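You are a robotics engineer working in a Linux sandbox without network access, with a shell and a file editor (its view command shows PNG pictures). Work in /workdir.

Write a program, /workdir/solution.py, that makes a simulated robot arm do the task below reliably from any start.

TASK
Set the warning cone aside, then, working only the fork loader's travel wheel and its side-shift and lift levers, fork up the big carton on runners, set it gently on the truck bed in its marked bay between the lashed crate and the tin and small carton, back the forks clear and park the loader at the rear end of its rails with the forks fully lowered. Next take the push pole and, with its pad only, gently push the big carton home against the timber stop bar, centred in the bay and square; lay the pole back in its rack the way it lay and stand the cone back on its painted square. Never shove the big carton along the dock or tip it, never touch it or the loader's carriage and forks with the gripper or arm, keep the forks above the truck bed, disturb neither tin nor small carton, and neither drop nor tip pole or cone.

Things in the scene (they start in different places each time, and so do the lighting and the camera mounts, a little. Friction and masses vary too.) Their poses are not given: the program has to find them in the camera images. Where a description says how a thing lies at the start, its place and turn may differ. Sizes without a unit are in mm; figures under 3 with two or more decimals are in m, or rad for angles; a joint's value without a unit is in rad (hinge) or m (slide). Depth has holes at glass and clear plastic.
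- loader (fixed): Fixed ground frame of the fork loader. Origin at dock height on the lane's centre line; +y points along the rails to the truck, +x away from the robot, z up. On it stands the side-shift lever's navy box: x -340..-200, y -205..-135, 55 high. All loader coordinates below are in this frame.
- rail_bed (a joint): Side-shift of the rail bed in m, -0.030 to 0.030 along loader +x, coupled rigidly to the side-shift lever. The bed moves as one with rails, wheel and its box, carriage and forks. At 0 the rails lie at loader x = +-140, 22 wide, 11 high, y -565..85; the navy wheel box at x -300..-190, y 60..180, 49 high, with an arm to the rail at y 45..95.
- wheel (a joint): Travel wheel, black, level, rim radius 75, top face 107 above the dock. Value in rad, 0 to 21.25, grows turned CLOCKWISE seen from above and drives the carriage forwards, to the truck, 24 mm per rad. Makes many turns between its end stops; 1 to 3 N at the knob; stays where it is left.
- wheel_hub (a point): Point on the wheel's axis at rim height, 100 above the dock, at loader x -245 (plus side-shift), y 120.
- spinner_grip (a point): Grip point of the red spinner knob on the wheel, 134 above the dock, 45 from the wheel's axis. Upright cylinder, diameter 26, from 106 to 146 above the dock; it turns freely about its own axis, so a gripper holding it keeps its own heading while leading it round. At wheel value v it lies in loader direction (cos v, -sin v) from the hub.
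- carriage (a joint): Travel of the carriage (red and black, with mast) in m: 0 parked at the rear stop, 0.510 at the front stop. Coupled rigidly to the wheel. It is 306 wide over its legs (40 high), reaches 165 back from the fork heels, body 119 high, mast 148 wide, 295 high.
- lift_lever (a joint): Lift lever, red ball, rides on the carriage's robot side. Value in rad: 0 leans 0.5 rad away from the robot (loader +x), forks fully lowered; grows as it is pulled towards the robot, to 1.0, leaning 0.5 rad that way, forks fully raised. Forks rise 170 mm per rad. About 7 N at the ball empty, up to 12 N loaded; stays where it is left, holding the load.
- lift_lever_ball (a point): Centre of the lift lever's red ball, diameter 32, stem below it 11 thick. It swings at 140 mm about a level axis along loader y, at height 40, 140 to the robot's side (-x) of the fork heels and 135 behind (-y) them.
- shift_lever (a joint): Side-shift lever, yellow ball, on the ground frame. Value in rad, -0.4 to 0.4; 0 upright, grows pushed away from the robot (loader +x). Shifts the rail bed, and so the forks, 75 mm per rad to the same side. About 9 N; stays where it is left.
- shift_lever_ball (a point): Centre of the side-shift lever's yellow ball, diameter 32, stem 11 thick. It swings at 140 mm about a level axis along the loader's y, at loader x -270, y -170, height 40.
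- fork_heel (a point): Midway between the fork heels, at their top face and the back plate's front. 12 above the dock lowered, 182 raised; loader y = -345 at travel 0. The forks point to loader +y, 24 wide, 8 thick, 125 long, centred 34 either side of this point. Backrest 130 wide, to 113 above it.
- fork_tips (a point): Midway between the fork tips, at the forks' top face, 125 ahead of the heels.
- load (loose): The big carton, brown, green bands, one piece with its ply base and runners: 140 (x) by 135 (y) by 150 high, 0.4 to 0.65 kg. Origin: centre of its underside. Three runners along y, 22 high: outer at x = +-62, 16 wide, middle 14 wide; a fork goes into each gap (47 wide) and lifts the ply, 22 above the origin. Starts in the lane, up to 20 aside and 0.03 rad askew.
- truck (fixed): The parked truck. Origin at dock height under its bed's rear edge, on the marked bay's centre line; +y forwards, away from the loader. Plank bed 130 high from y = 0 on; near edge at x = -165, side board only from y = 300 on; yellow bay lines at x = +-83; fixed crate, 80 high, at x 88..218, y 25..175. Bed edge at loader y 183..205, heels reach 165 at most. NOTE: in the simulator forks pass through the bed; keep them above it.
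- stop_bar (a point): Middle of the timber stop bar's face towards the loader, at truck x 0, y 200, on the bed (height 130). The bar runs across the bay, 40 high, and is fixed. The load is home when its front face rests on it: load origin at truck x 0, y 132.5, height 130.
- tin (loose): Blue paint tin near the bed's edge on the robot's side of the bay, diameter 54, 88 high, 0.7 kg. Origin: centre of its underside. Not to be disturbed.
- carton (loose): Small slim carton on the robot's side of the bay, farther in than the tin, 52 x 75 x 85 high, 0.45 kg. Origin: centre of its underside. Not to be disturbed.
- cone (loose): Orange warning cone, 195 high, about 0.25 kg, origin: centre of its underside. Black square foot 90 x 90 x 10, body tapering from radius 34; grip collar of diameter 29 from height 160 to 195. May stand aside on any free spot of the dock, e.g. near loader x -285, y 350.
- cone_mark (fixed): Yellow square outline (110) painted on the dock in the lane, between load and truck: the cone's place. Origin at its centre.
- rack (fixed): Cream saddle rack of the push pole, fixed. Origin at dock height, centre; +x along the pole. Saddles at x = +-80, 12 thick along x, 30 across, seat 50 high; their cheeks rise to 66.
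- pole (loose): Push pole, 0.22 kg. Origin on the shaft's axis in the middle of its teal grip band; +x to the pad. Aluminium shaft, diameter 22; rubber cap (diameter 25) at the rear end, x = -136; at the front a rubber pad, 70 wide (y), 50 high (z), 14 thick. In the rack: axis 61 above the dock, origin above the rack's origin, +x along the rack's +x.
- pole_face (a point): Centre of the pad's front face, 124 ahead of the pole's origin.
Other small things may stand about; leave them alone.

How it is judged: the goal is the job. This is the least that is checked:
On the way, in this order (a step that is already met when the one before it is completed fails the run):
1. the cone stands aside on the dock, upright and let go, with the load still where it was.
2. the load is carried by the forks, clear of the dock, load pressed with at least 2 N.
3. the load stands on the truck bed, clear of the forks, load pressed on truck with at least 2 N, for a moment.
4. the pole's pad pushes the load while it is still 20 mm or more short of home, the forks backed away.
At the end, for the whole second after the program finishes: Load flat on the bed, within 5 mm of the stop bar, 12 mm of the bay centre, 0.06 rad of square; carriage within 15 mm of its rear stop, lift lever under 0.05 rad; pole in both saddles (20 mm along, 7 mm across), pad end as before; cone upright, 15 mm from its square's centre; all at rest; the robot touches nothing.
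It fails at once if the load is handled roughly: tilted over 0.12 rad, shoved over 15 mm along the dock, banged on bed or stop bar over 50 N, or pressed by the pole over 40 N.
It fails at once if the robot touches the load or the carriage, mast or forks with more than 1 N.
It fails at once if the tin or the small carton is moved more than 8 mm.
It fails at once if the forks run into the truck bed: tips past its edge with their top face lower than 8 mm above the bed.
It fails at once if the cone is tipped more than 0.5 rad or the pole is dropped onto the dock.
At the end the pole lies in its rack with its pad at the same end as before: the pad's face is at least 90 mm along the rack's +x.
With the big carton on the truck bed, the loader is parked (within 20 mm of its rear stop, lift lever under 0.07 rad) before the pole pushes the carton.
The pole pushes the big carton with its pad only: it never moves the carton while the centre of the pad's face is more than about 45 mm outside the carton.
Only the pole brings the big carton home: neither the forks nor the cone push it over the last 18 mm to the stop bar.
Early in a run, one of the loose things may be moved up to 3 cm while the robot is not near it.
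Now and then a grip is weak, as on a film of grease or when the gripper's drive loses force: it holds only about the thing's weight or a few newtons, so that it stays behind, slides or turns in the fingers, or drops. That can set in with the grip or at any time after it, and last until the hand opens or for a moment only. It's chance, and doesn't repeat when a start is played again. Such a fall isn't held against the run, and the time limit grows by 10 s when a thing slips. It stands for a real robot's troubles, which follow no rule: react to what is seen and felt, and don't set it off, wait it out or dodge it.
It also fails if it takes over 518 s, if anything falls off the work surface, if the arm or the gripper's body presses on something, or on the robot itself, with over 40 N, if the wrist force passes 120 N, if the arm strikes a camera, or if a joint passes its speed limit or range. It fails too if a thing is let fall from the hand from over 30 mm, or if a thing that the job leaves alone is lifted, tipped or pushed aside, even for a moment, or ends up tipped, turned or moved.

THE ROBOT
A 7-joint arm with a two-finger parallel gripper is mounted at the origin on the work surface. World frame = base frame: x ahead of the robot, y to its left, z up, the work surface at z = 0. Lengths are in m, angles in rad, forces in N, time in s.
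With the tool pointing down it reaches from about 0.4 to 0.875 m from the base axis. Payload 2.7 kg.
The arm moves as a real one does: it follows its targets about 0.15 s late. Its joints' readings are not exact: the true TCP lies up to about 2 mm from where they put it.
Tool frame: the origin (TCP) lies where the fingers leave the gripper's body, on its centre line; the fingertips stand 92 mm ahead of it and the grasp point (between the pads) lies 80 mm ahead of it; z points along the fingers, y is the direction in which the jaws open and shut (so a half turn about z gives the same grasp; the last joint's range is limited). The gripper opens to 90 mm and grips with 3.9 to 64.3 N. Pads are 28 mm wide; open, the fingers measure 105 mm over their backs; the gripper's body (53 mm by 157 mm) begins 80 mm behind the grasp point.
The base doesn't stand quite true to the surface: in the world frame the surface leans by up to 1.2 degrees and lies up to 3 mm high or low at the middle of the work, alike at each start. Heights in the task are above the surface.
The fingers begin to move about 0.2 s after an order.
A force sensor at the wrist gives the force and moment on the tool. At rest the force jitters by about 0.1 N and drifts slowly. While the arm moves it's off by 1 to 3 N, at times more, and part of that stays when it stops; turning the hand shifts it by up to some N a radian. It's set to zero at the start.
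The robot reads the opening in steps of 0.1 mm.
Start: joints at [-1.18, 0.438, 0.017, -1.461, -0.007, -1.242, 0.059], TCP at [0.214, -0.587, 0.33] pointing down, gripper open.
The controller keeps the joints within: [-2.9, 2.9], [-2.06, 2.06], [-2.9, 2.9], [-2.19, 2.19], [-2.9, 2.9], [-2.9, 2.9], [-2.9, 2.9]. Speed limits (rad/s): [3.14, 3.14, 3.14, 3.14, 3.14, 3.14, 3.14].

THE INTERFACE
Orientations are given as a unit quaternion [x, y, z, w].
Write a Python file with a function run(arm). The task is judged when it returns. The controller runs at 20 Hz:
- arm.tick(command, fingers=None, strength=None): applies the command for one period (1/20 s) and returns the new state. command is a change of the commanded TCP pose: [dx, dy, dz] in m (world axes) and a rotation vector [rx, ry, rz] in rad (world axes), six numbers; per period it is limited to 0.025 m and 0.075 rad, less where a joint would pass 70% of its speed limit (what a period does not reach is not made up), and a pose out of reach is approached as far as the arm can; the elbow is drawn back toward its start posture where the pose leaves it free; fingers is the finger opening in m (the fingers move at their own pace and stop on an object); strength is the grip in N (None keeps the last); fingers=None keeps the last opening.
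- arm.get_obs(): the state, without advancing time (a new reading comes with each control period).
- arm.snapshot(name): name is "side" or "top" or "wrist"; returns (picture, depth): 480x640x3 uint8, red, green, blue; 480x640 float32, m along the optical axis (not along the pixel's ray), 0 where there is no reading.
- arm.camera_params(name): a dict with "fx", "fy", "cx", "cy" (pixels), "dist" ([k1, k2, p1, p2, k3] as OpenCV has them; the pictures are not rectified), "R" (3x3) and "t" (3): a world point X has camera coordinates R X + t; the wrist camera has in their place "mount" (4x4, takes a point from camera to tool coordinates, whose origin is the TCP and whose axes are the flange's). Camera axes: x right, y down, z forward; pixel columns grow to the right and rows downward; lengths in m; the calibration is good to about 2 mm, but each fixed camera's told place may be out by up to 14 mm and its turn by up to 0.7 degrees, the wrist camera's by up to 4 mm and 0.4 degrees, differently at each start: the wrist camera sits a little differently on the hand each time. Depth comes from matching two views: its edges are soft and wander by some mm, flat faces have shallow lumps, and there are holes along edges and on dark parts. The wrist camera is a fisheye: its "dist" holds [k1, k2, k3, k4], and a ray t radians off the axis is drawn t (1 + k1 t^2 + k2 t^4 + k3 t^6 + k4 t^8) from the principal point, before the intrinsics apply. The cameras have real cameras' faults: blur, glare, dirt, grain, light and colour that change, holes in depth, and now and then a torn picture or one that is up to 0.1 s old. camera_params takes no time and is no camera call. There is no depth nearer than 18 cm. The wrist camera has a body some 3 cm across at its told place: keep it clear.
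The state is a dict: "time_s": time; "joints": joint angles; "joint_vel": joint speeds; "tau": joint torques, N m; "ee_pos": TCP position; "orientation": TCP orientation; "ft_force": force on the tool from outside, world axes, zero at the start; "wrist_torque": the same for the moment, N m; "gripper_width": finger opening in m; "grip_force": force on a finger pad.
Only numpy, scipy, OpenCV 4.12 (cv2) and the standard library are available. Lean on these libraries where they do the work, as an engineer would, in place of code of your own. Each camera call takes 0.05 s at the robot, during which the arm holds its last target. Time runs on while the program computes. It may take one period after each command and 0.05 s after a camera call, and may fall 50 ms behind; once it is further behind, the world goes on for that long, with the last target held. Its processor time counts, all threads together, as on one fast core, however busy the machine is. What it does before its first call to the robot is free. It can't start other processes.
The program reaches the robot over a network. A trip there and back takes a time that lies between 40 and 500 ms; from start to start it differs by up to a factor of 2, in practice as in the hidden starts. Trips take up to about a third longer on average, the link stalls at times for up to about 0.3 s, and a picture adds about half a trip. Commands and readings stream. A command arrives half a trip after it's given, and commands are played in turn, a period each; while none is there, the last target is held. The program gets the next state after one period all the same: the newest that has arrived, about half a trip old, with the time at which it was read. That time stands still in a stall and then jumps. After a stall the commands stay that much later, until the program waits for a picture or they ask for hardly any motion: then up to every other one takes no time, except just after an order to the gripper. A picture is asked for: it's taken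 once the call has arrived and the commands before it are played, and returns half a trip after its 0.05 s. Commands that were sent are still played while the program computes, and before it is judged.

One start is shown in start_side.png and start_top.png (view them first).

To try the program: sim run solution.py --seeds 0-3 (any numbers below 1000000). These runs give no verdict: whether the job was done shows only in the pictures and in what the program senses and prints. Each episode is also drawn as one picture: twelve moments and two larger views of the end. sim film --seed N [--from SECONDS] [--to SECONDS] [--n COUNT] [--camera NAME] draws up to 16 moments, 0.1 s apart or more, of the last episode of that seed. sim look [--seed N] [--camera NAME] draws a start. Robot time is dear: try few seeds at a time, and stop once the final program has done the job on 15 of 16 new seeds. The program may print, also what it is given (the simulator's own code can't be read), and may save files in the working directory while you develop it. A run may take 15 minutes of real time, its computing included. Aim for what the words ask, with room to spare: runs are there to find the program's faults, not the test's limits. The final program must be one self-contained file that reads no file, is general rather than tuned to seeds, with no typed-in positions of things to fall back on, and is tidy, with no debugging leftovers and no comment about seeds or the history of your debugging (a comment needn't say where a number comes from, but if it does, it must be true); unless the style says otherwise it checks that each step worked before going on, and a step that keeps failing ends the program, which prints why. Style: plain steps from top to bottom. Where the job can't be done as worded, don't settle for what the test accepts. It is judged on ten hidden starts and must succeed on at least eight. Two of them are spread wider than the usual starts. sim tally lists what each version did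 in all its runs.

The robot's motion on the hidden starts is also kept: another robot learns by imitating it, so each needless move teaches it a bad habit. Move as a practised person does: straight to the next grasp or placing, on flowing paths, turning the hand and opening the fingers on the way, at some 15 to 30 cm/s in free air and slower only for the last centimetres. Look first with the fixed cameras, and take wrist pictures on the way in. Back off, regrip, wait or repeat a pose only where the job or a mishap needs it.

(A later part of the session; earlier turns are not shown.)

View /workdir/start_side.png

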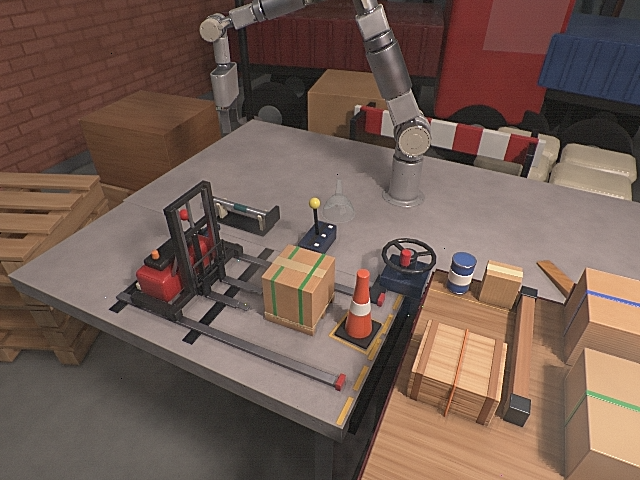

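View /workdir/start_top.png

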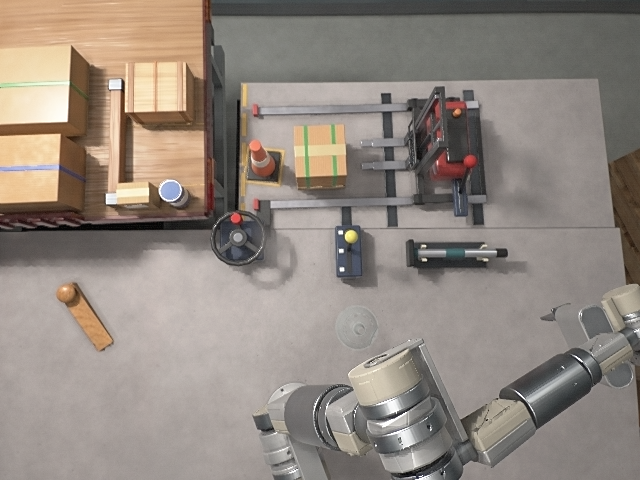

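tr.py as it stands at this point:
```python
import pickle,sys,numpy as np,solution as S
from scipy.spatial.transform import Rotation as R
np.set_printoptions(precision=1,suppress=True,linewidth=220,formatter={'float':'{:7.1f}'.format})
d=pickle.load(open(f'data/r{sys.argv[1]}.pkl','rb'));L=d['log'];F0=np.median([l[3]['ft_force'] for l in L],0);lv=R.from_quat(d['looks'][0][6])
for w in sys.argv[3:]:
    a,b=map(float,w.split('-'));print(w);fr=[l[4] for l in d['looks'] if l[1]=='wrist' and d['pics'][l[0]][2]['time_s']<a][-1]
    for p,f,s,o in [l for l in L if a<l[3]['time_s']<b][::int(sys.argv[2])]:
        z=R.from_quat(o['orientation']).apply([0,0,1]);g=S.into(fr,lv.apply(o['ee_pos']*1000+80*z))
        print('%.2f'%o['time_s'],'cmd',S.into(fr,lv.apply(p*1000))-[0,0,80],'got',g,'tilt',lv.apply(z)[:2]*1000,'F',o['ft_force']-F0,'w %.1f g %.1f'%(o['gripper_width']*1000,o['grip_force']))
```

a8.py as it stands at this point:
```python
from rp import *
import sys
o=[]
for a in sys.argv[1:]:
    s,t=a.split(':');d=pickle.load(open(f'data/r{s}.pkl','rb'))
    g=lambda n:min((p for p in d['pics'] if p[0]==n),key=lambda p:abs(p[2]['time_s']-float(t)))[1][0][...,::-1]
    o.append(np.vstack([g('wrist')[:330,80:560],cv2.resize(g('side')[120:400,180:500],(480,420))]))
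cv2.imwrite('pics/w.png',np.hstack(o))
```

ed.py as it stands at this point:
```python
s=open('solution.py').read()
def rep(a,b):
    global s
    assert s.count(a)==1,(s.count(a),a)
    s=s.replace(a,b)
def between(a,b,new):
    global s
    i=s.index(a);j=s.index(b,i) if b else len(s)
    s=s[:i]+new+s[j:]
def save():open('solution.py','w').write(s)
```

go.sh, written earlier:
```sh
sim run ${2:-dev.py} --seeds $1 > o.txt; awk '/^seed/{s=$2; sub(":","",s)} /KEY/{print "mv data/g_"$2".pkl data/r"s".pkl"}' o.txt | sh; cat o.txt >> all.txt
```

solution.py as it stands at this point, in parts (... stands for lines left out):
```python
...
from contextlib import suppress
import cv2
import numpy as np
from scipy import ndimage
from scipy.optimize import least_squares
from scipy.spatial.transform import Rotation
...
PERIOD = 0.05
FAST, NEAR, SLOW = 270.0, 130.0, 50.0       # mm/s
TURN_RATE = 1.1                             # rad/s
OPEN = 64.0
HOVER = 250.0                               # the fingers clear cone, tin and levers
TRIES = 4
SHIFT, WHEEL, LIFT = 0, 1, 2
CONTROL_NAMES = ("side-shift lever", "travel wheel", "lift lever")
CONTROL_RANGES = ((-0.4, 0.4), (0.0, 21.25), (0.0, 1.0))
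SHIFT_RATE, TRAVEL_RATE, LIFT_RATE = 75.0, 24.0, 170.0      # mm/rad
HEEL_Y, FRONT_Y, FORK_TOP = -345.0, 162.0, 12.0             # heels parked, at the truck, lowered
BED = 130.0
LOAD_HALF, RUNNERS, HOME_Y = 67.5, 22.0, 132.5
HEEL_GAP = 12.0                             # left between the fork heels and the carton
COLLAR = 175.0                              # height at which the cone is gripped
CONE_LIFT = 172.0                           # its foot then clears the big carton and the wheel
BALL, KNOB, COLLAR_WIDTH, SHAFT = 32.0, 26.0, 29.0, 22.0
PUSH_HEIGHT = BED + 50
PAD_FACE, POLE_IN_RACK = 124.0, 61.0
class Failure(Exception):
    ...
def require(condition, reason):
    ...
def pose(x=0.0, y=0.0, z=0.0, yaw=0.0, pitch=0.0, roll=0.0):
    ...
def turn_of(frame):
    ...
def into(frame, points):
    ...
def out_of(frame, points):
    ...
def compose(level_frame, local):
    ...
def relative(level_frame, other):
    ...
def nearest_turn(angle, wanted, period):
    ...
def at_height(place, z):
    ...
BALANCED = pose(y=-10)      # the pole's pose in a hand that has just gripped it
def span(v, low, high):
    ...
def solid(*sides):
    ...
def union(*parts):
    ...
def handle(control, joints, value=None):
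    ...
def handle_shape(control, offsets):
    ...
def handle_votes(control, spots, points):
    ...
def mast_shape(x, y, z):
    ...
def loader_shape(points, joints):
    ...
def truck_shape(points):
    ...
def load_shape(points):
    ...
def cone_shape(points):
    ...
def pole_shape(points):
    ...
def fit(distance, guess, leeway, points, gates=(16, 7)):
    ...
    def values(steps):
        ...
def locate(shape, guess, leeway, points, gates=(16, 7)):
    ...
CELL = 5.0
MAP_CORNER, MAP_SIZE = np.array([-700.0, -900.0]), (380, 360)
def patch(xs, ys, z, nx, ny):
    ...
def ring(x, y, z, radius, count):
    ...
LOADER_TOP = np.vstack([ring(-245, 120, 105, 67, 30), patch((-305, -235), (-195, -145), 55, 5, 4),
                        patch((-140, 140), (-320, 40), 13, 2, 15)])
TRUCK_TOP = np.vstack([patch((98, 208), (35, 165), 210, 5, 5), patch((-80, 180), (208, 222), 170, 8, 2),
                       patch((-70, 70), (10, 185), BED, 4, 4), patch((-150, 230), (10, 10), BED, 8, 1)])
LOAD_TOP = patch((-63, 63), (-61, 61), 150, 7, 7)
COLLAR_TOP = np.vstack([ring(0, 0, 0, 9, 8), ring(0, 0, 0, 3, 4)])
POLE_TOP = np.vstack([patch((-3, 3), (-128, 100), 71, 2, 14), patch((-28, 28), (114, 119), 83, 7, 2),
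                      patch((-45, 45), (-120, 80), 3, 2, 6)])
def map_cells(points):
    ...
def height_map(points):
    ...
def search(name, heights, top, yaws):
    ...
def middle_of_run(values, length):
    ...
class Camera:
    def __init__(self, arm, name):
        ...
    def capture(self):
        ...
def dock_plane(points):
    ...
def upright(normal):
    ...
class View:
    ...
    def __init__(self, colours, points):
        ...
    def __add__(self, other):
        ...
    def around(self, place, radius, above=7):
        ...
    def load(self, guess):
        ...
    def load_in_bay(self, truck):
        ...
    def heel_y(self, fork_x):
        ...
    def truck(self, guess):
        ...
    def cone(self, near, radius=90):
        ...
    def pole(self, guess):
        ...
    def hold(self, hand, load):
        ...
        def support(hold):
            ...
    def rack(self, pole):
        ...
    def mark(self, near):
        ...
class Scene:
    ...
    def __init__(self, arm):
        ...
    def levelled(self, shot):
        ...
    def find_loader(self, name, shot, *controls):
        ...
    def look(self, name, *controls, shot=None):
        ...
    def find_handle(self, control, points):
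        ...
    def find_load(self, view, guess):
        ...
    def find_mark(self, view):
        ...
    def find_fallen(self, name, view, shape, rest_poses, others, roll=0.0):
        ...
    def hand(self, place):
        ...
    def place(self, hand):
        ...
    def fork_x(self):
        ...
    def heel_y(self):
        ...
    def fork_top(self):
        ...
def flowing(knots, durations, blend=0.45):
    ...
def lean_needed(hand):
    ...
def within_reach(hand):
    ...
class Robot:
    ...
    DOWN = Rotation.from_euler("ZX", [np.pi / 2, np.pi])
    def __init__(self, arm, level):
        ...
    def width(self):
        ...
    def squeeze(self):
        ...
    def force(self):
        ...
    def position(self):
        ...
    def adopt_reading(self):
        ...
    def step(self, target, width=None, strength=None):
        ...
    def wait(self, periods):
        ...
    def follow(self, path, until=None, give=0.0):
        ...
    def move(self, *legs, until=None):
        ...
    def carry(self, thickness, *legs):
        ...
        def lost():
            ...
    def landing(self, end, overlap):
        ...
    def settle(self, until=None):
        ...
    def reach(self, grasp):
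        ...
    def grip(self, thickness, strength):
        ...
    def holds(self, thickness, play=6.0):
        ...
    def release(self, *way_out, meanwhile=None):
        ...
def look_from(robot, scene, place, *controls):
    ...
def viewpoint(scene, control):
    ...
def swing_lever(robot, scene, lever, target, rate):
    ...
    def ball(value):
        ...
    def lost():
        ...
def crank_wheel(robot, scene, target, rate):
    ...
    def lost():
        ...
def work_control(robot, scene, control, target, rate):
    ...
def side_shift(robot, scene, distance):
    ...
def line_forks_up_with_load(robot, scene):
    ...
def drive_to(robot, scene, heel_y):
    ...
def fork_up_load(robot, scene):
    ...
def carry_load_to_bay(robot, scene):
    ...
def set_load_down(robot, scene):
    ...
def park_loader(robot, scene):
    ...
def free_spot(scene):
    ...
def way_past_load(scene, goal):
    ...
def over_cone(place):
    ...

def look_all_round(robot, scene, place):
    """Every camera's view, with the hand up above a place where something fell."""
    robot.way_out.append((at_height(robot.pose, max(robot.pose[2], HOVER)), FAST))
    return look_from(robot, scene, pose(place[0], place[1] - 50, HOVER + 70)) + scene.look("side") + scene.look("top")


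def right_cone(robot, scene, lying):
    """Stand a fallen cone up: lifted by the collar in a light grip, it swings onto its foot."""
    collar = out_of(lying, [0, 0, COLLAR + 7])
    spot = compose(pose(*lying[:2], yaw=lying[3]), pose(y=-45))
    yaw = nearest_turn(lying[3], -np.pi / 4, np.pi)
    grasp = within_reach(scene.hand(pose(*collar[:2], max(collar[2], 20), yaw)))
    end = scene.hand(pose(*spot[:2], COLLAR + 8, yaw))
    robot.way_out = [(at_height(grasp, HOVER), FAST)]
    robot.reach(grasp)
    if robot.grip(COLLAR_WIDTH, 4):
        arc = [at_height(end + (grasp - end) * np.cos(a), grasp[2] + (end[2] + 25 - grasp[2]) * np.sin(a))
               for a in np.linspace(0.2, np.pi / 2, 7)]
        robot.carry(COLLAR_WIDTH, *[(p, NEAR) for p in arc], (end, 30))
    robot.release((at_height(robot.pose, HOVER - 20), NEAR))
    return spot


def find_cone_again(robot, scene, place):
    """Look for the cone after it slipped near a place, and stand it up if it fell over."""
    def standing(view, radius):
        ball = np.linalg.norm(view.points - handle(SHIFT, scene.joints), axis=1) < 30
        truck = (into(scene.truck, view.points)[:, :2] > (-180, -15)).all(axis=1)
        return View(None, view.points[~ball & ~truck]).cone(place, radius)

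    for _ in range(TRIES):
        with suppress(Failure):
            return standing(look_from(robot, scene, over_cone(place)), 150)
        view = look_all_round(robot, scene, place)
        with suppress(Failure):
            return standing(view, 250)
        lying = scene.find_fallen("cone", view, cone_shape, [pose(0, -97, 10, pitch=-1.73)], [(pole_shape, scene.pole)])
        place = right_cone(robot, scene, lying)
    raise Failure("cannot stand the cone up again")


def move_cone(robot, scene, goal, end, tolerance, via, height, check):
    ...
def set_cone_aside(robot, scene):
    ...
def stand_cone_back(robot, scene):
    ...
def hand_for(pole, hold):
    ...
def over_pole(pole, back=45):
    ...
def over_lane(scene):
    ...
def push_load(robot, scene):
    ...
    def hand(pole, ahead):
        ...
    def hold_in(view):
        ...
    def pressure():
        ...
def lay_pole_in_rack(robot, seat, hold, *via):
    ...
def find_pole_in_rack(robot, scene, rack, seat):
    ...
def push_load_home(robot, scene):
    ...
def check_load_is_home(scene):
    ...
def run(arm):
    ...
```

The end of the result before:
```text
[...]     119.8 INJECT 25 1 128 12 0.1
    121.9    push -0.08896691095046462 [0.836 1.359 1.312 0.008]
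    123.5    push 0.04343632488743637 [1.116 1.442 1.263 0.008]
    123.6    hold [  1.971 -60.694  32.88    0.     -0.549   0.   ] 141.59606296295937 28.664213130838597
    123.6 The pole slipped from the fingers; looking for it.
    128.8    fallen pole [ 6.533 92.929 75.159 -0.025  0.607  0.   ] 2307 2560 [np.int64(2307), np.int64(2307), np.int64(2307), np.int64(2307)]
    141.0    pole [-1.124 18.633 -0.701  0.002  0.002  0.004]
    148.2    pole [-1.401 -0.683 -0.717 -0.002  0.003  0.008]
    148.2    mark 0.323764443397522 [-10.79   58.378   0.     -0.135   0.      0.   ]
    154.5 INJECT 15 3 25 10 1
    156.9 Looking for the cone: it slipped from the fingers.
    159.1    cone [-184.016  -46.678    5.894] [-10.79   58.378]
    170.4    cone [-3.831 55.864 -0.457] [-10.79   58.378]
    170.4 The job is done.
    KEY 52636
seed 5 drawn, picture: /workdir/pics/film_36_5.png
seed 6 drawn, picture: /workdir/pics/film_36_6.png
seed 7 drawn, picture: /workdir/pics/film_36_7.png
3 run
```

```bash
cd /workdir; sim film --seed 6 --from 21.5 --to 26.5 --n 16 ; python3 tr.py 6 6 21-26.5 33.5-37| cut -c1-200; python3 a8.py 6:30; cp $(ls -t pics/part* | head -1) pics/f.png
```

View /workdir/pics/f.png

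```text
picture: /workdir/pics/part_1_6.png
21-26.5
21.01 cmd [ -441.5   -10.3     1.0] got [ -492.6   -17.3    21.1] tilt [ -642.2   -70.9] F [   -0.4     2.2     1.7] w 64.0 g 0.0
21.31 cmd [ -441.5   -10.3     1.0] got [ -492.6   -17.3    20.9] tilt [ -642.0   -70.8] F [   -0.1     2.3     1.7] w 38.8 g 0.0
21.58 cmd [ -441.5   -10.3     1.7] got [ -492.6   -17.3    20.8] tilt [ -642.0   -70.9] F [    0.0     2.6     1.7] w 30.6 g 3.9
21.91 cmd [ -438.8   -10.0    27.2] got [ -492.7   -17.3    20.8] tilt [ -642.1   -70.9] F [    0.1     2.7     1.9] w 30.6 g 3.9
22.20 cmd [ -430.2    -8.8    66.3] got [ -492.9   -16.9    22.6] tilt [ -642.3   -70.9] F [    0.3     2.3    -0.2] w 30.6 g 3.8
22.49 cmd [ -415.2    -6.9   102.7] got [ -490.8   -16.5    55.0] tilt [ -632.6   -68.1] F [    0.2     2.7    -0.2] w 30.5 g 3.8
22.81 cmd [ -395.1    -4.3   135.1] got [ -476.6   -14.4    93.0] tilt [ -594.9   -63.7] F [    0.3     2.7    -0.2] w 30.3 g 3.9
23.10 cmd [ -371.5    -1.2   162.3] got [ -454.8   -11.9   124.8] tilt [ -541.2   -58.9] F [   -0.1     2.4    -0.1] w 30.2 g 3.9
23.40 cmd [ -345.3     2.2   183.4] got [ -426.3    -8.5   152.8] tilt [ -466.4   -51.5] F [   -0.0     2.5    -0.8] w 30.0 g 3.8
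23.71 cmd [ -318.9     5.6   197.2] got [ -395.7    -4.7   176.5] tilt [ -380.6   -41.9] F [   -1.2     2.1     1.0] w 4.9 g 0.1
24.01 cmd [ -316.3     6.0   198.3] got [ -359.2    -0.9   192.3] tilt [ -272.0   -29.9] F [    0.5     3.1     0.2] w 0.4 g 0.0
24.29 cmd [ -316.3     6.0   198.3] got [ -333.5     3.4   200.6] tilt [ -193.1   -21.9] F [    0.3     2.5     0.4] w 0.4 g 0.0
24.61 cmd [ -316.3     6.0   198.3] got [ -330.4     4.1   201.0] tilt [ -186.1   -21.2] F [   -0.1     2.5     0.3] w 22.3 g 0.0
24.88 cmd [ -316.3     6.0   200.4] got [ -329.2     4.0   201.7] tilt [ -183.9   -20.6] F [   -0.1     2.3     0.3] w 55.3 g 0.0
25.22 cmd [ -315.5     6.1   228.0] got [ -330.6     3.8   201.0] tilt [ -186.3   -20.7] F [   -0.2     2.6     0.4] w 64.0 g 0.0
25.52 cmd [ -307.8     6.5   239.8] got [ -334.2     3.2   207.7] tilt [ -192.0   -21.7] F [   -0.2     2.2    -0.9] w 64.0 g 0.0
25.82 cmd [ -298.7     4.7   245.7] got [ -326.8     2.8   235.4] tilt [ -169.4   -36.0] F [    0.0     2.2     0.9] w 64.0 g 0.0
26.10 cmd [ -288.8     0.6   251.6] got [ -315.2     0.7   244.8] tilt [ -123.2   -64.4] F [   -1.0     0.9    -0.0] w 64.0 g 0.0
26.41 cmd [ -277.2    -5.0   257.2] got [ -299.0    -1.6   252.1] tilt [  -61.2   -67.5] F [   -0.7     0.7    -0.3] w 64.0 g 0.0
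33.5-37
33.51 cmd [ -217.0     8.6    20.0] got [ -213.9     7.9    45.0] tilt [    7.9    -1.3] F [    0.2     2.9    -0.4] w 64.0 g 0.0
33.84 cmd [ -217.0     8.6    20.0] got [ -215.7     8.3    25.9] tilt [    3.7     0.5] F [  -10.7     3.4    44.6] w 64.0 g 21.9
34.15 cmd [ -217.0     8.6    20.0] got [ -215.6    10.2    25.7] tilt [    3.8     3.3] F [  -15.8     9.6    50.3] w 60.3 g 24.3
34.44 cmd [ -217.0     8.6    20.0] got [ -215.6     8.8    25.7] tilt [    3.9     2.8] F [  -15.0    -6.3    50.6] w 63.6 g 25.7
34.75 cmd [ -217.0     8.6    20.0] got [ -215.6     8.7    25.7] tilt [    3.8     2.8] F [  -15.3    -5.5    50.8] w 63.9 g 25.7
35.04 cmd [ -217.0     8.6    20.0] got [ -215.6     8.7    25.7] tilt [    3.8     2.8] F [  -15.4    -5.5    50.9] w 63.9 g 25.7
35.33 cmd [ -217.0     8.6    20.0] got [ -215.6     8.7    25.7] tilt [    3.8     2.8] F [  -15.4    -5.6    50.8] w 63.9 g 25.7
35.64 cmd [ -217.0     8.6    20.0] got [ -215.6     8.7    25.7] tilt [    3.8     2.8] F [  -15.3    -5.5    50.7] w 63.9 g 25.7
35.94 cmd [ -217.0     8.6    20.0] got [ -215.6     8.7    25.7] tilt [    3.8     2.8] F [  -15.4    -5.5    50.8] w 63.9 g 25.7
36.22 cmd [ -217.0     8.6    20.0] got [ -215.6     8.7    25.7] tilt [    3.8     2.8] F [  -15.4    -5.5    50.8] w 63.9 g 25.7
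36.53 cmd [ -217.0     8.6    20.1] got [ -215.6     8.7    25.7] tilt [    3.8     2.7] F [  -15.4    -5.6    50.8] w 63.9 g 25.7
36.84 cmd [ -217.0     8.6    39.6] got [ -215.6     8.7    25.7] tilt [    3.8     2.8] F [  -15.4    -5.6    50.8] w 63.9 g 25.7
```

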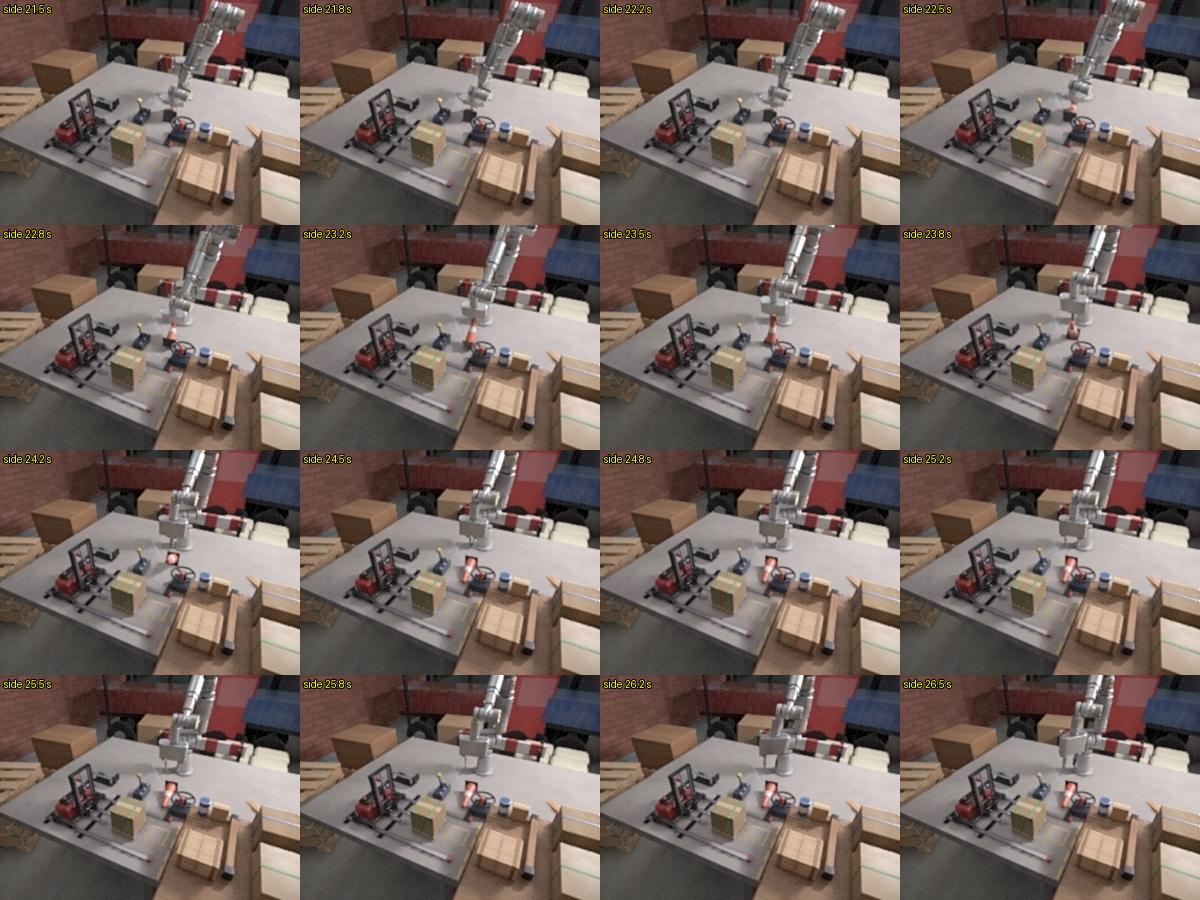

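```bash
cd /workdir; cat > e8.py <<'E'
from ed import *
between('def right_cone','def find_cone_again','''def right_cone(robot, scene, lying):
    """Stand a fallen cone up: its collar pivots in a light grip as it is raised about its foot's edge."""
    edge = np.r_[out_of(lying, [0, 45, 0])[:2], 0]
    yaw = nearest_turn(lying[3], -np.pi / 4, np.pi)
    arc = [pose(*out_of(pose(*edge, lying[3], pitch), [0, -45, COLLAR]), yaw) for pitch in np.linspace(lying[4], 0, 9)]
    grasp = within_reach(scene.hand(at_height(arc[0], max(out_of(lying, [0, 0, COLLAR])[2], 20))))
    robot.way_out = [(at_height(grasp, HOVER), FAST)]
    robot.reach(grasp)
    if robot.grip(COLLAR_WIDTH, 6):
        pitches = np.linspace(grasp[4], 0, len(arc))
        robot.carry(COLLAR_WIDTH, *[(scene.hand(p) + pose(pitch=a), 100) for p, a in zip(arc[1:], pitches[1:])])
    robot.release((at_height(robot.pose, HOVER - 20), NEAR))
    return arc[-1]


''')
save()
E
python3 e8.py; sed -i 's/4:.029/6:.029/' inj.py
cat > faults.json <<'E'
{"13658":["high",[15,1,46,10,1]],
 "76244":["high",[15,1,50,10,1]]}
E
sh go.sh 5-6 inj.py; grep -v ' look ' o.txt
cat > see.py <<'E'
import numpy as np,types
np.set_printoptions(precision=2,suppress=True,linewidth=220)
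S=types.ModuleType('S');exec(open('solution.py').read(),S.__dict__);out=[];S.print=lambda *a:out.append(round(a[1]))
def run(arm):
    sc=S.Scene(arm);k=[0,1,3];S.way_past_load(sc,S.free_spot(sc));v=sc.look('side',0);m=v.mark(sc.cone)
    print('R',sc.frames['wrist'][k],sc.joints,'T',sc.truck[k],'L',sc.load[k],(v.load(sc.load)-sc.load)[:2],'C',sc.cone[:2],'P',sc.pole[k],out,v.heel_y(sc.fork_x),round(m[0],2),(m[1]-sc.cone)[:2])
E
sim run see.py --seeds 100-123 | grep -v -e peaks -e printed -e ': ran' -e drawn
```

```text
seed 5: ran (75.48 s, 0.92 s of it while the program computed)
  peaks (forces smoothed over 0.04 s; joint_speed as a share of its limit): {'wrist_N': 54.47, 'joint_speed': 0.47}
  printed:
    6.8    truck [-13.339 205.416   0.     -0.018] [-13.159 203.204   0.     -0.022]
    6.9    room 95.0 [-290.  -40.    0.]
    6.9    slack 49.37534939467591
    11.5 INJECT 15 1 46 10 1
    14.0 Looking for the cone: it slipped from the fingers.
    19.2    fallen cone [-296.664   -7.545   49.656    1.333   -1.746    0.   ] 3106 3587 [np.int64(3106), np.int64(984)]
    34.7    fallen cone [-329.124    6.064   45.77    -1.812   -1.737    0.   ] 3491 3894 [np.int64(1285), np.int64(3491)]
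    49.7    fallen cone [-329.708    6.299   46.265   -1.791   -1.742    0.   ] 3605 4067 [np.int64(1251), np.int64(3605)]
    64.7    fallen cone [-338.415    8.296   49.924   -1.792   -1.75     0.   ] 3312 4028 [np.int64(1218), np.int64(3312)]
    73.7 Stopped: cannot stand the cone up again.
    KEY 13658
seed 6: ran (49.23 s, 0.61 s of it while the program computed)
  peaks (forces smoothed over 0.04 s; joint_speed as a share of its limit): {'wrist_N': 16.52, 'joint_speed': 0.47}
  printed:
    6.0    truck [  3.297 186.72    0.      0.019] [  4.003 184.284   0.      0.014]
    6.1    room 90.0 [-290.  -40.    0.]
    6.1    slack 61.85592150075439
    10.6 INJECT 15 1 50 10 1
    12.8 Looking for the cone: it slipped from the fingers.
    17.1    fallen cone [-318.101  -22.076   49.872    1.617   -1.748    0.   ] 3196 3706 [np.int64(3196), np.int64(982)]
    28.1    cone [-418.334  -27.24    -0.165] [-290.  -40.]
    39.0    cone [-262.706  -38.909   -0.318] [-290.  -40.]
    47.7    cone [-285.355  -39.01    -0.369] [-290.  -40.]
    47.7 Stopped: test over.
    KEY 76244
seed 5 drawn, picture: /workdir/pics/film_38_5.png
seed 6 drawn, picture: /workdir/pics/film_38_6.png
2 run
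    R [695.9    4.02  -0.02] [-0.25 -0.02 -0.  ] T [  5.71 187.1   -0.01] L [  19.14 -103.22    0.01] [0.98 0.7 ] C [20.17 74.74] P [-255.   -390.     -0.08] [90, 94] -345.0 0.27 [0. 0.]
    R [699.29   1.27   0.01] [ 0.    0.07 -0.02] T [ 12.33 188.49   0.01] L [ -7.9  -85.17   0.  ] [-0.77 -0.32] C [-0.18 62.65] P [-275. -455.    0.] [90, 46] -343.0 0.34 [-2.  0.]
    R [688.75  13.04  -0.01] [ 0.17 -0.05 -0.  ] T [ 14.73 187.99  -0.01] L [   7.78 -110.35    0.01] [ 0.08 -0.08] C [16.92 57.67] P [-325.   -435.      0.16] [93, 65] -347.0 0.31 [-2. -2.]
    R [677.45  13.11   0.03] [-0.18  0.01 -0.  ] T [  9.01 193.74   0.01] L [  17.42 -126.74    0.01] [0.11 0.82] C [-8.66 55.34] P [-280.   -460.     -0.08] [89, 103] -345.0 0.33 [0. 2.]
    R [687.5   26.32  -0.02] [ 0.02  0.05 -0.  ] T [  4.25 202.66  -0.  ] L [ -4.21 -93.29   0.  ] [-0.17 -1.34] C [ 1.83 61.68] P [-320.   -400.      0.08] [90, 53] -345.0 0.24 [ 0. -2.]
    R [698.58  38.72  -0.01] [-0.09 -0.01 -0.01] T [  4.77 189.91   0.01] L [  -3.64 -121.66    0.  ] [1.   0.01] C [ 9.95 66.99] P [-260.   -475.      0.08] [90, 79] -345.0 0.31 [0. 0.]
    R [702.59 -12.55  -0.  ] [ 0.23 -0.01 -0.01] T [ -4.37 184.57  -0.02] L [  19.74 -126.26   -0.03] [0.08 0.76] C [-17.5   58.98] P [-300.   -385.      0.16] [91, 82] -345.0 0.31 [0. 2.]
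    R [691.29   7.22   0.02] [ 0.31 -0.02  0.01] T [ -7.31 199.94  -0.02] L [   1.72 -129.01    0.03] [-0.67 -0.04] C [-6.45 72.38] P [-290.   -385.     -0.08] [90, 68] -347.0 0.22 [0. 0.]
    R [706.39  18.79  -0.01] [ 0.26 -0.05 -0.01] T [ -1.82 197.11   0.01] L [ -10.44 -130.48    0.03] [-0.06 -0.27] C [-16.3   64.74] P [-330.   -370.     -0.08] [91, 64] -347.0 0.24 [-2.  0.]
    R [686.49  26.04  -0.01] [-0.27 -0.01 -0.  ] T [  0.8  203.88  -0.  ] L [   4.34 -122.95   -0.01] [-1.23 -0.22] C [ 1.37 56.49] P [-345.   -440.     -0.08] [90, 95] -345.0 0.24 [0. 0.]
    R [693.27   7.44   0.  ] [-0.08 -0.01  0.01] T [ -9.1  193.75  -0.01] L [ -8.59 -88.44   0.  ] [ 0.51 -0.79] C [13.71 71.2 ] P [-345.   -405.     -0.08] [86, 53] -345.0 0.25 [0. 0.]
    R [689.72 -15.3    0.01] [-0.22 -0.06  0.02] T [ -5.12 187.36   0.01] L [  12.67 -126.93    0.05] [-0.22 -0.19] C [15.05 66.46] P [-260.   -430.     -0.08] [90, 102] -347.0 0.3 [ 0. -2.]
    R [680.78  31.43  -0.03] [-0.25  0.    0.  ] T [ -3.78 199.25   0.02] L [ -15.39 -108.82   -0.02] [0.04 0.54] C [-14.06  59.85] P [-280.   -380.      0.08] [86, 70] -345.0 0.18 [0. 2.]
    R [689.67  -6.65   0.01] [ 0.19 -0.07 -0.01] T [-13.19 198.19   0.  ] L [ -0.93 -83.48  -0.02] [-0.29 -0.33] C [14.54 57.54] P [-265.   -340.     -0.08] [85, 40] -347.0 0.29 [-2.  0.]
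    R [691.84  -9.04   0.01] [-0.31 -0.03 -0.01] T [ 11.18 186.13  -0.02] L [   3.4  -100.46    0.01] [ 0.27 -0.62] C [-0.16 71.03] P [-290.   -365.     -0.16] [90, 82] -345.0 0.37 [-2.  0.]
    R [697.23  11.74   0.02] [-0.15  0.03 -0.01] T [ -9.21 192.72  -0.02] L [ -19.37 -125.51   -0.01] [-0.93 -0.13] C [-11.87  62.45] P [-275.   -435.     -0.08] [86, 74] -345.0 0.24 [-2.  0.]
    R [682.21  33.64   0.02] [ 0.11 -0.09 -0.01] T [ -3.75 193.2   -0.02] L [   0.12 -103.93   -0.01] [ 1.01 -0.95] C [10.71 66.89] P [-295.   -515.      0.08] [91, 59] -347.0 0.3 [0. 2.]
    R [700.56   3.44  -0.02] [ 0.16  0.01 -0.  ] T [-11.89 194.97  -0.01] L [  -1.63 -118.17   -0.  ] [-0.04  0.29] C [13.99 57.33] P [-340.   -395.     -0.16] [90, 65] -345.0 0.32 [0. 0.]
    R [700.7   35.51  -0.02] [ 0.27 -0.02  0.  ] T [ -0.87 202.81   0.02] L [   2.41 -130.93    0.03] [ 0.36 -0.68] C [20.91 71.8 ] P [-285.   -500.      0.08] [90, 72] -347.0 0.27 [0. 0.]
    R [697.49  37.32  -0.02] [ 0.28 -0.03 -0.  ] T [  4.05 205.62   0.02] L [  12.17 -130.99   -0.03] [ 0.45 -0.41] C [ 2.76 57.73] P [-295.   -360.     -0.08] [91, 77] -347.0 0.26 [-2. -2.]
    R [698.59 -18.08   0.01] [-0.05  0.01  0.02] T [ 14.22 199.4   -0.  ] L [   4.76 -103.68   -0.01] [0.59 1.34] C [-12.47  60.08] P [-305.   -460.      0.08] [90, 71] -343.0 0.35 [-2.  0.]
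    R [693.21  -1.51   0.  ] [ 0.25  0.05 -0.02] T [ -9.96 185.85   0.01] L [  2.46 -92.62  -0.01] [ 1.03 -0.11] C [ 5.76 62.73] P [-280.   -420.     -0.08] [91, 45] -345.0 0.33 [-2.  0.]
    R [691.56 -12.26  -0.02] [-0.09 -0.05 -0.04] T [ 13.8  204.29   0.  ] L [  14.3  -107.43   -0.03] [0.27 0.87] C [ 5.46 66.72] P [-305. -355.    0.] [87, 84] -347.0 0.33 [2. 0.]
    R [700.04  -5.45  -0.02] [ 0.15 -0.01  0.01] T [  8.22 204.42  -0.01] L [-14.74 -91.08  -0.01] [ 0.87 -0.65] C [-10.89  58.66] P [-260.   -445.      0.08] [87, 37] -347.0 0.35 [-2.  0.]
24 run
```

```bash
cd /workdir; sim film --seed 6 --from 21.8 --to 25 --n 12 --camera wrist; python3 tr.py 6 4 21.5-25.5| cut -c1-200;  cp $(ls -t pics/part* | head -1) pics/f.png
```

View /workdir/pics/f.png

```text
picture: /workdir/pics/part_2_6.png
21.5-25.5
21.55 cmd [ -439.7   -27.9     2.1] got [ -489.9   -30.6    21.0] tilt [ -629.7   -14.1] F [    0.1     4.3     1.7] w 32.1 g 5.8
21.77 cmd [ -438.7   -27.9     8.8] got [ -490.0   -30.6    21.0] tilt [ -629.7   -14.2] F [    0.1     4.4     1.8] w 32.1 g 5.8
21.95 cmd [ -435.9   -28.0    27.8] got [ -490.0   -30.6    21.0] tilt [ -629.7   -14.2] F [    0.3     4.4     1.9] w 32.1 g 5.8
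22.17 cmd [ -431.5   -27.9    48.1] got [ -489.9   -30.6    21.1] tilt [ -629.4   -14.0] F [   -1.3     3.8     0.2] w 32.1 g 5.9
22.35 cmd [ -426.0   -27.6    68.1] got [ -487.9   -27.9    31.5] tilt [ -621.8    -8.3] F [   -0.9     4.1     0.0] w 32.1 g 5.8
22.54 cmd [ -419.0   -27.3    87.2] got [ -483.8   -29.0    51.2] tilt [ -601.3    -7.2] F [   -0.2     4.8     0.3] w 32.0 g 5.8
22.76 cmd [ -410.8   -26.8   105.4] got [ -476.9   -29.2    72.1] tilt [ -572.2    -6.4] F [   -0.4     5.0    -0.1] w 31.9 g 5.9
22.94 cmd [ -401.3   -26.3   121.9] got [ -467.2   -29.0    88.5] tilt [ -539.3    -6.4] F [   -0.4     4.6    -0.5] w 31.9 g 5.9
23.16 cmd [ -390.7   -25.6   136.9] got [ -455.0   -28.6   106.7] tilt [ -494.6    -6.3] F [   -0.3     4.1    -0.4] w 31.9 g 5.9
23.36 cmd [ -379.0   -24.9   149.8] got [ -442.4   -28.0   122.2] tilt [ -447.1    -6.4] F [   -0.4     4.5    -0.2] w 31.7 g 5.9
23.57 cmd [ -365.7   -24.3   160.5] got [ -428.2   -27.3   136.9] tilt [ -393.9    -6.5] F [    0.2     4.6    -0.2] w 31.7 g 5.9
23.73 cmd [ -350.4   -23.6   168.5] got [ -416.5   -26.7   146.9] tilt [ -350.0    -6.5] F [   -0.3     4.0    -1.5] w 31.7 g 5.8
23.97 cmd [ -335.6   -22.9   174.2] got [ -395.9   -26.0   159.4] tilt [ -278.2    -6.7] F [   -0.3     4.1     0.3] w 10.9 g 0.0
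24.15 cmd [ -333.4   -22.8   174.9] got [ -378.4   -25.1   167.2] tilt [ -235.3    -6.0] F [   -0.6     4.2     0.8] w 0.4 g 0.1
24.36 cmd [ -333.4   -22.8   174.9] got [ -358.7   -24.0   173.6] tilt [ -193.2    -5.6] F [   -0.3     4.4     0.7] w 0.4 g 0.1
24.57 cmd [ -333.4   -22.8   174.9] got [ -347.7   -23.4   176.8] tilt [ -169.9    -5.9] F [   -0.2     4.4     0.5] w 0.4 g 0.0
24.76 cmd [ -333.4   -22.8   174.9] got [ -347.0   -23.4   176.9] tilt [ -168.2    -5.9] F [   -0.5     4.3     0.4] w 10.6 g 0.0
24.95 cmd [ -333.4   -22.8   174.9] got [ -346.9   -23.5   176.9] tilt [ -168.0    -5.9] F [   -0.3     4.3     0.4] w 33.3 g 0.0
25.15 cmd [ -333.4   -22.8   177.0] got [ -346.9   -24.1   176.9] tilt [ -168.0    -5.6] F [   -0.3     4.4     0.5] w 57.2 g 0.0
25.36 cmd [ -333.4   -22.8   194.5] got [ -346.9   -24.3   176.9] tilt [ -168.0    -5.5] F [   -0.4     4.5     0.6] w 63.9 g 0.0
```

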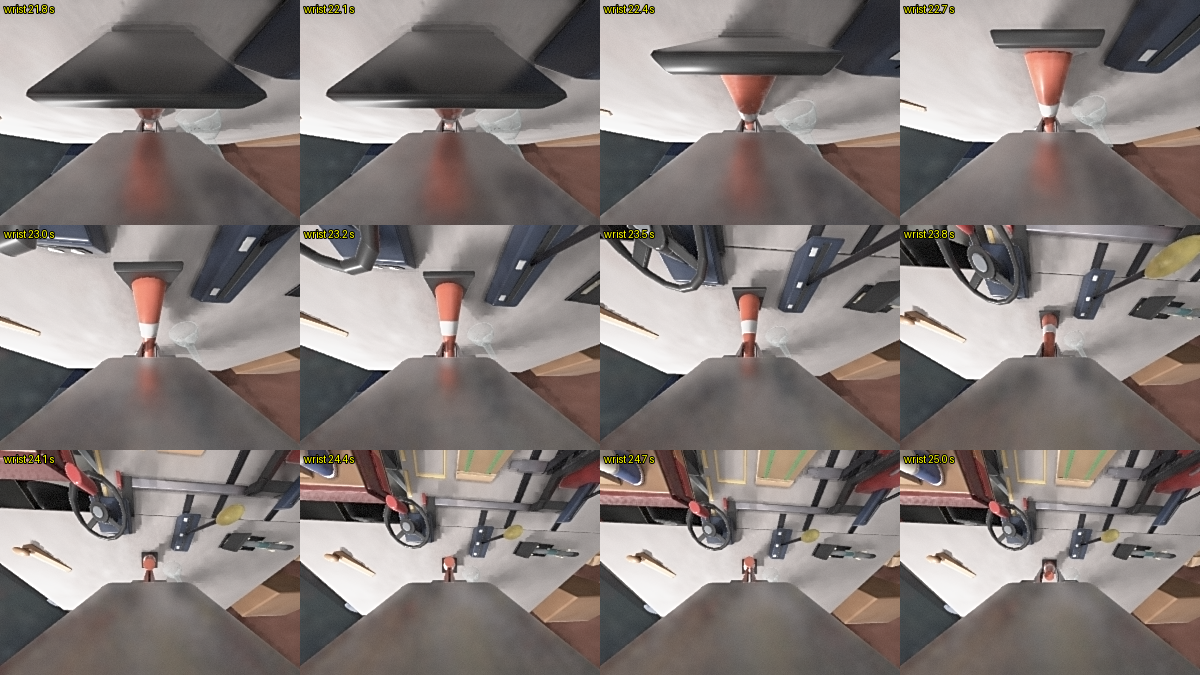

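```bash
cd /workdir; cat > e9.py <<'E'
from ed import *
rep("its collar pivots in a light grip as it is raised about its foot's edge.\"\"\"","it is raised about its foot's edge, on an arc that feeds it into the fingers.\"\"\"")
rep('''    arc = [pose(*out_of(pose(*edge, lying[3], pitch), [0, -45, COLLAR]), yaw) for pitch in np.linspace(lying[4], 0, 9)]
''','''    arc = [pose(*out_of(pose(*edge, lying[3], (1 - part) * lying[4]), [0, -45, COLLAR - 6 * part]), yaw)
           for part in np.linspace(0, 1, 9)]
''')
rep("grip(COLLAR_WIDTH, 6)","grip(COLLAR_WIDTH, 20)")
save()
E
python3 e9.py; sed -i 's/6:.029/20:.029/' inj.py; sh go.sh 5-6 inj.py; grep -v ' look ' o.txt;  python3 tr.py 6 5 21.5-26.5| cut -c1-200
```

```text
seed 5: ran (52.23 s, 0.75 s of it while the program computed)
  peaks (forces smoothed over 0.04 s; joint_speed as a share of its limit): {'wrist_N': 5.98, 'joint_speed': 0.47}
  printed:
    6.7    truck [-13.211 205.201   0.     -0.012] [-12.962 204.017   0.     -0.018]
    6.7    room 90.13878188659973 [-290.  -40.    0.]
    6.7    slack 49.57858713402794
    11.3 INJECT 15 1 46 10 1
    13.9 Looking for the cone: it slipped from the fingers.
    18.9    fallen cone [-301.301  -15.15    49.326    1.301   -1.743    0.   ] 3009 3460 [np.int64(3009), np.int64(1007)]
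    35.1    fallen cone [-97.706 -39.881  47.941   1.591  -1.748   0.   ] 3438 3688 [np.int64(3438), np.int64(1181)]
    50.7    fallen cone [ 249.119 -171.744  144.415    1.029   -1.952    0.   ] 2161 15753 [np.int64(2161), np.int64(1957)]
    50.7 Stopped: cannot make out how the cone lies.
    KEY 13658
seed 6: ran (53.19 s, 0.75 s of it while the program computed)
  peaks (forces smoothed over 0.04 s; joint_speed as a share of its limit): {'wrist_N': 7.04, 'joint_speed': 0.47}
  printed:
    6.0    truck [  4.051 187.065   0.      0.014] [  5.223 183.962   0.      0.014]
    6.1    room 91.92388155425118 [-290.  -35.    0.]
    6.1    slack 61.20176061255759
    10.6 INJECT 15 1 50 10 1
    12.9 Looking for the cone: it slipped from the fingers.
    17.1    fallen cone [-316.698    5.04    49.745    1.716   -1.746    0.   ] 3024 3490 [np.int64(3024), np.int64(972)]
    28.8    cone [-187.775   -6.498   -0.363] [-290.  -35.]
    34.5 Looking for the cone: it slipped from the fingers.
    36.5    cone [-186.218   -6.987   -0.257] [-290.  -35.]
    40.6 Looking for the cone: it slipped from the fingers.
    42.5    cone [-185.139   -7.985   -0.304] [-290.  -35.]
    51.6    cone [-287.36   -32.188   -0.351] [-290.  -35.]
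    51.6 Stopped: test over.
    KEY 76244
seed 5 drawn, picture: /workdir/pics/film_64_5.png
seed 6 drawn, picture: /workdir/pics/film_64_6.png
2 run
21.5-26.5
21.52 cmd [ -437.4   -13.0     2.3] got [ -487.0   -20.3    20.9] tilt [ -622.6   -75.6] F [   -0.3     4.2     2.0] w 31.7 g 19.6
21.78 cmd [ -435.6   -12.9    13.0] got [ -486.9   -20.4    20.8] tilt [ -622.6   -75.7] F [   -0.1     4.3     2.4] w 31.7 g 19.6
22.03 cmd [ -431.1   -12.5    38.1] got [ -486.9   -20.3    20.9] tilt [ -622.6   -75.6] F [    0.0     4.3     2.3] w 31.7 g 19.6
22.27 cmd [ -424.3   -11.6    63.1] got [ -485.4   -19.0    29.6] tilt [ -615.8   -68.7] F [   -1.0     4.1     0.0] w 31.6 g 19.6
22.51 cmd [ -415.5   -10.2    86.9] got [ -480.5   -18.9    52.9] tilt [ -591.9   -64.2] F [   -0.3     4.2    -0.0] w 31.4 g 19.7
22.77 cmd [ -404.9    -8.5   109.0] got [ -469.4   -17.4    77.9] tilt [ -552.2   -59.4] F [   -0.7     3.9     0.2] w 31.4 g 19.8
23.02 cmd [ -392.2    -6.4   128.5] got [ -455.5   -15.5    99.2] tilt [ -503.2   -54.7] F [   -0.6     4.0    -0.3] w 31.3 g 19.8
23.27 cmd [ -378.0    -4.1   145.1] got [ -440.1   -13.3   118.7] tilt [ -445.7   -49.5] F [   -0.2     4.4    -1.1] w 31.3 g 19.8
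23.53 cmd [ -361.0    -1.5   158.1] got [ -422.7   -10.6   136.7] tilt [ -380.6   -43.7] F [   -0.6     4.2    -0.7] w 31.2 g 19.7
23.74 cmd [ -341.7     1.4   167.0] got [ -405.8    -8.2   148.6] tilt [ -318.8   -38.7] F [   -0.9     3.9    -2.3] w 31.2 g 19.5
24.03 cmd [ -321.7     4.3   172.7] got [ -379.4    -4.4   161.9] tilt [ -245.0   -31.0] F [    0.1     4.3    -2.4] w 30.7 g 19.2
24.27 cmd [ -301.2     7.3   174.5] got [ -356.9    -1.3   169.4] tilt [ -195.9   -25.9] F [   -0.5     3.9    -2.7] w 30.7 g 19.2
24.53 cmd [ -280.9    10.3   172.3] got [ -331.7     1.4   175.5] tilt [ -139.9   -21.9] F [   -0.7     4.0    -2.3] w 30.7 g 19.2
24.77 cmd [ -265.9    12.5   169.3] got [ -307.8     4.5   177.5] tilt [  -87.4   -10.8] F [   -1.0     4.2    -2.4] w 30.7 g 19.3
25.01 cmd [ -264.4    12.7   169.0] got [ -285.2     8.1   174.0] tilt [  -42.4    -6.7] F [   -1.1     1.8    -1.7] w 30.6 g 19.2
25.27 cmd [ -264.4    12.7   169.0] got [ -267.5    10.1   170.2] tilt [   -5.7    -3.3] F [   -1.7    -1.3    -0.5] w 30.5 g 20.3
25.53 cmd [ -264.4    12.7   169.0] got [ -264.8    10.6   169.3] tilt [   -0.8    -1.2] F [   -2.2    -2.8    -0.2] w 30.5 g 21.1
25.77 cmd [ -264.4    12.7   169.7] got [ -263.2    14.5   168.5] tilt [    0.9     2.2] F [   -0.4     4.1     0.1] w 54.3 g 0.0
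26.01 cmd [ -264.4    12.7   188.6] got [ -262.2    13.6   169.8] tilt [    3.6     1.0] F [   -0.5     4.0     0.1] w 63.9 g 0.0
26.27 cmd [ -264.4    12.6   220.5] got [ -261.1    13.0   172.3] tilt [    8.5     0.7] F [    0.4     4.0    -0.1] w 64.0 g 0.0
```

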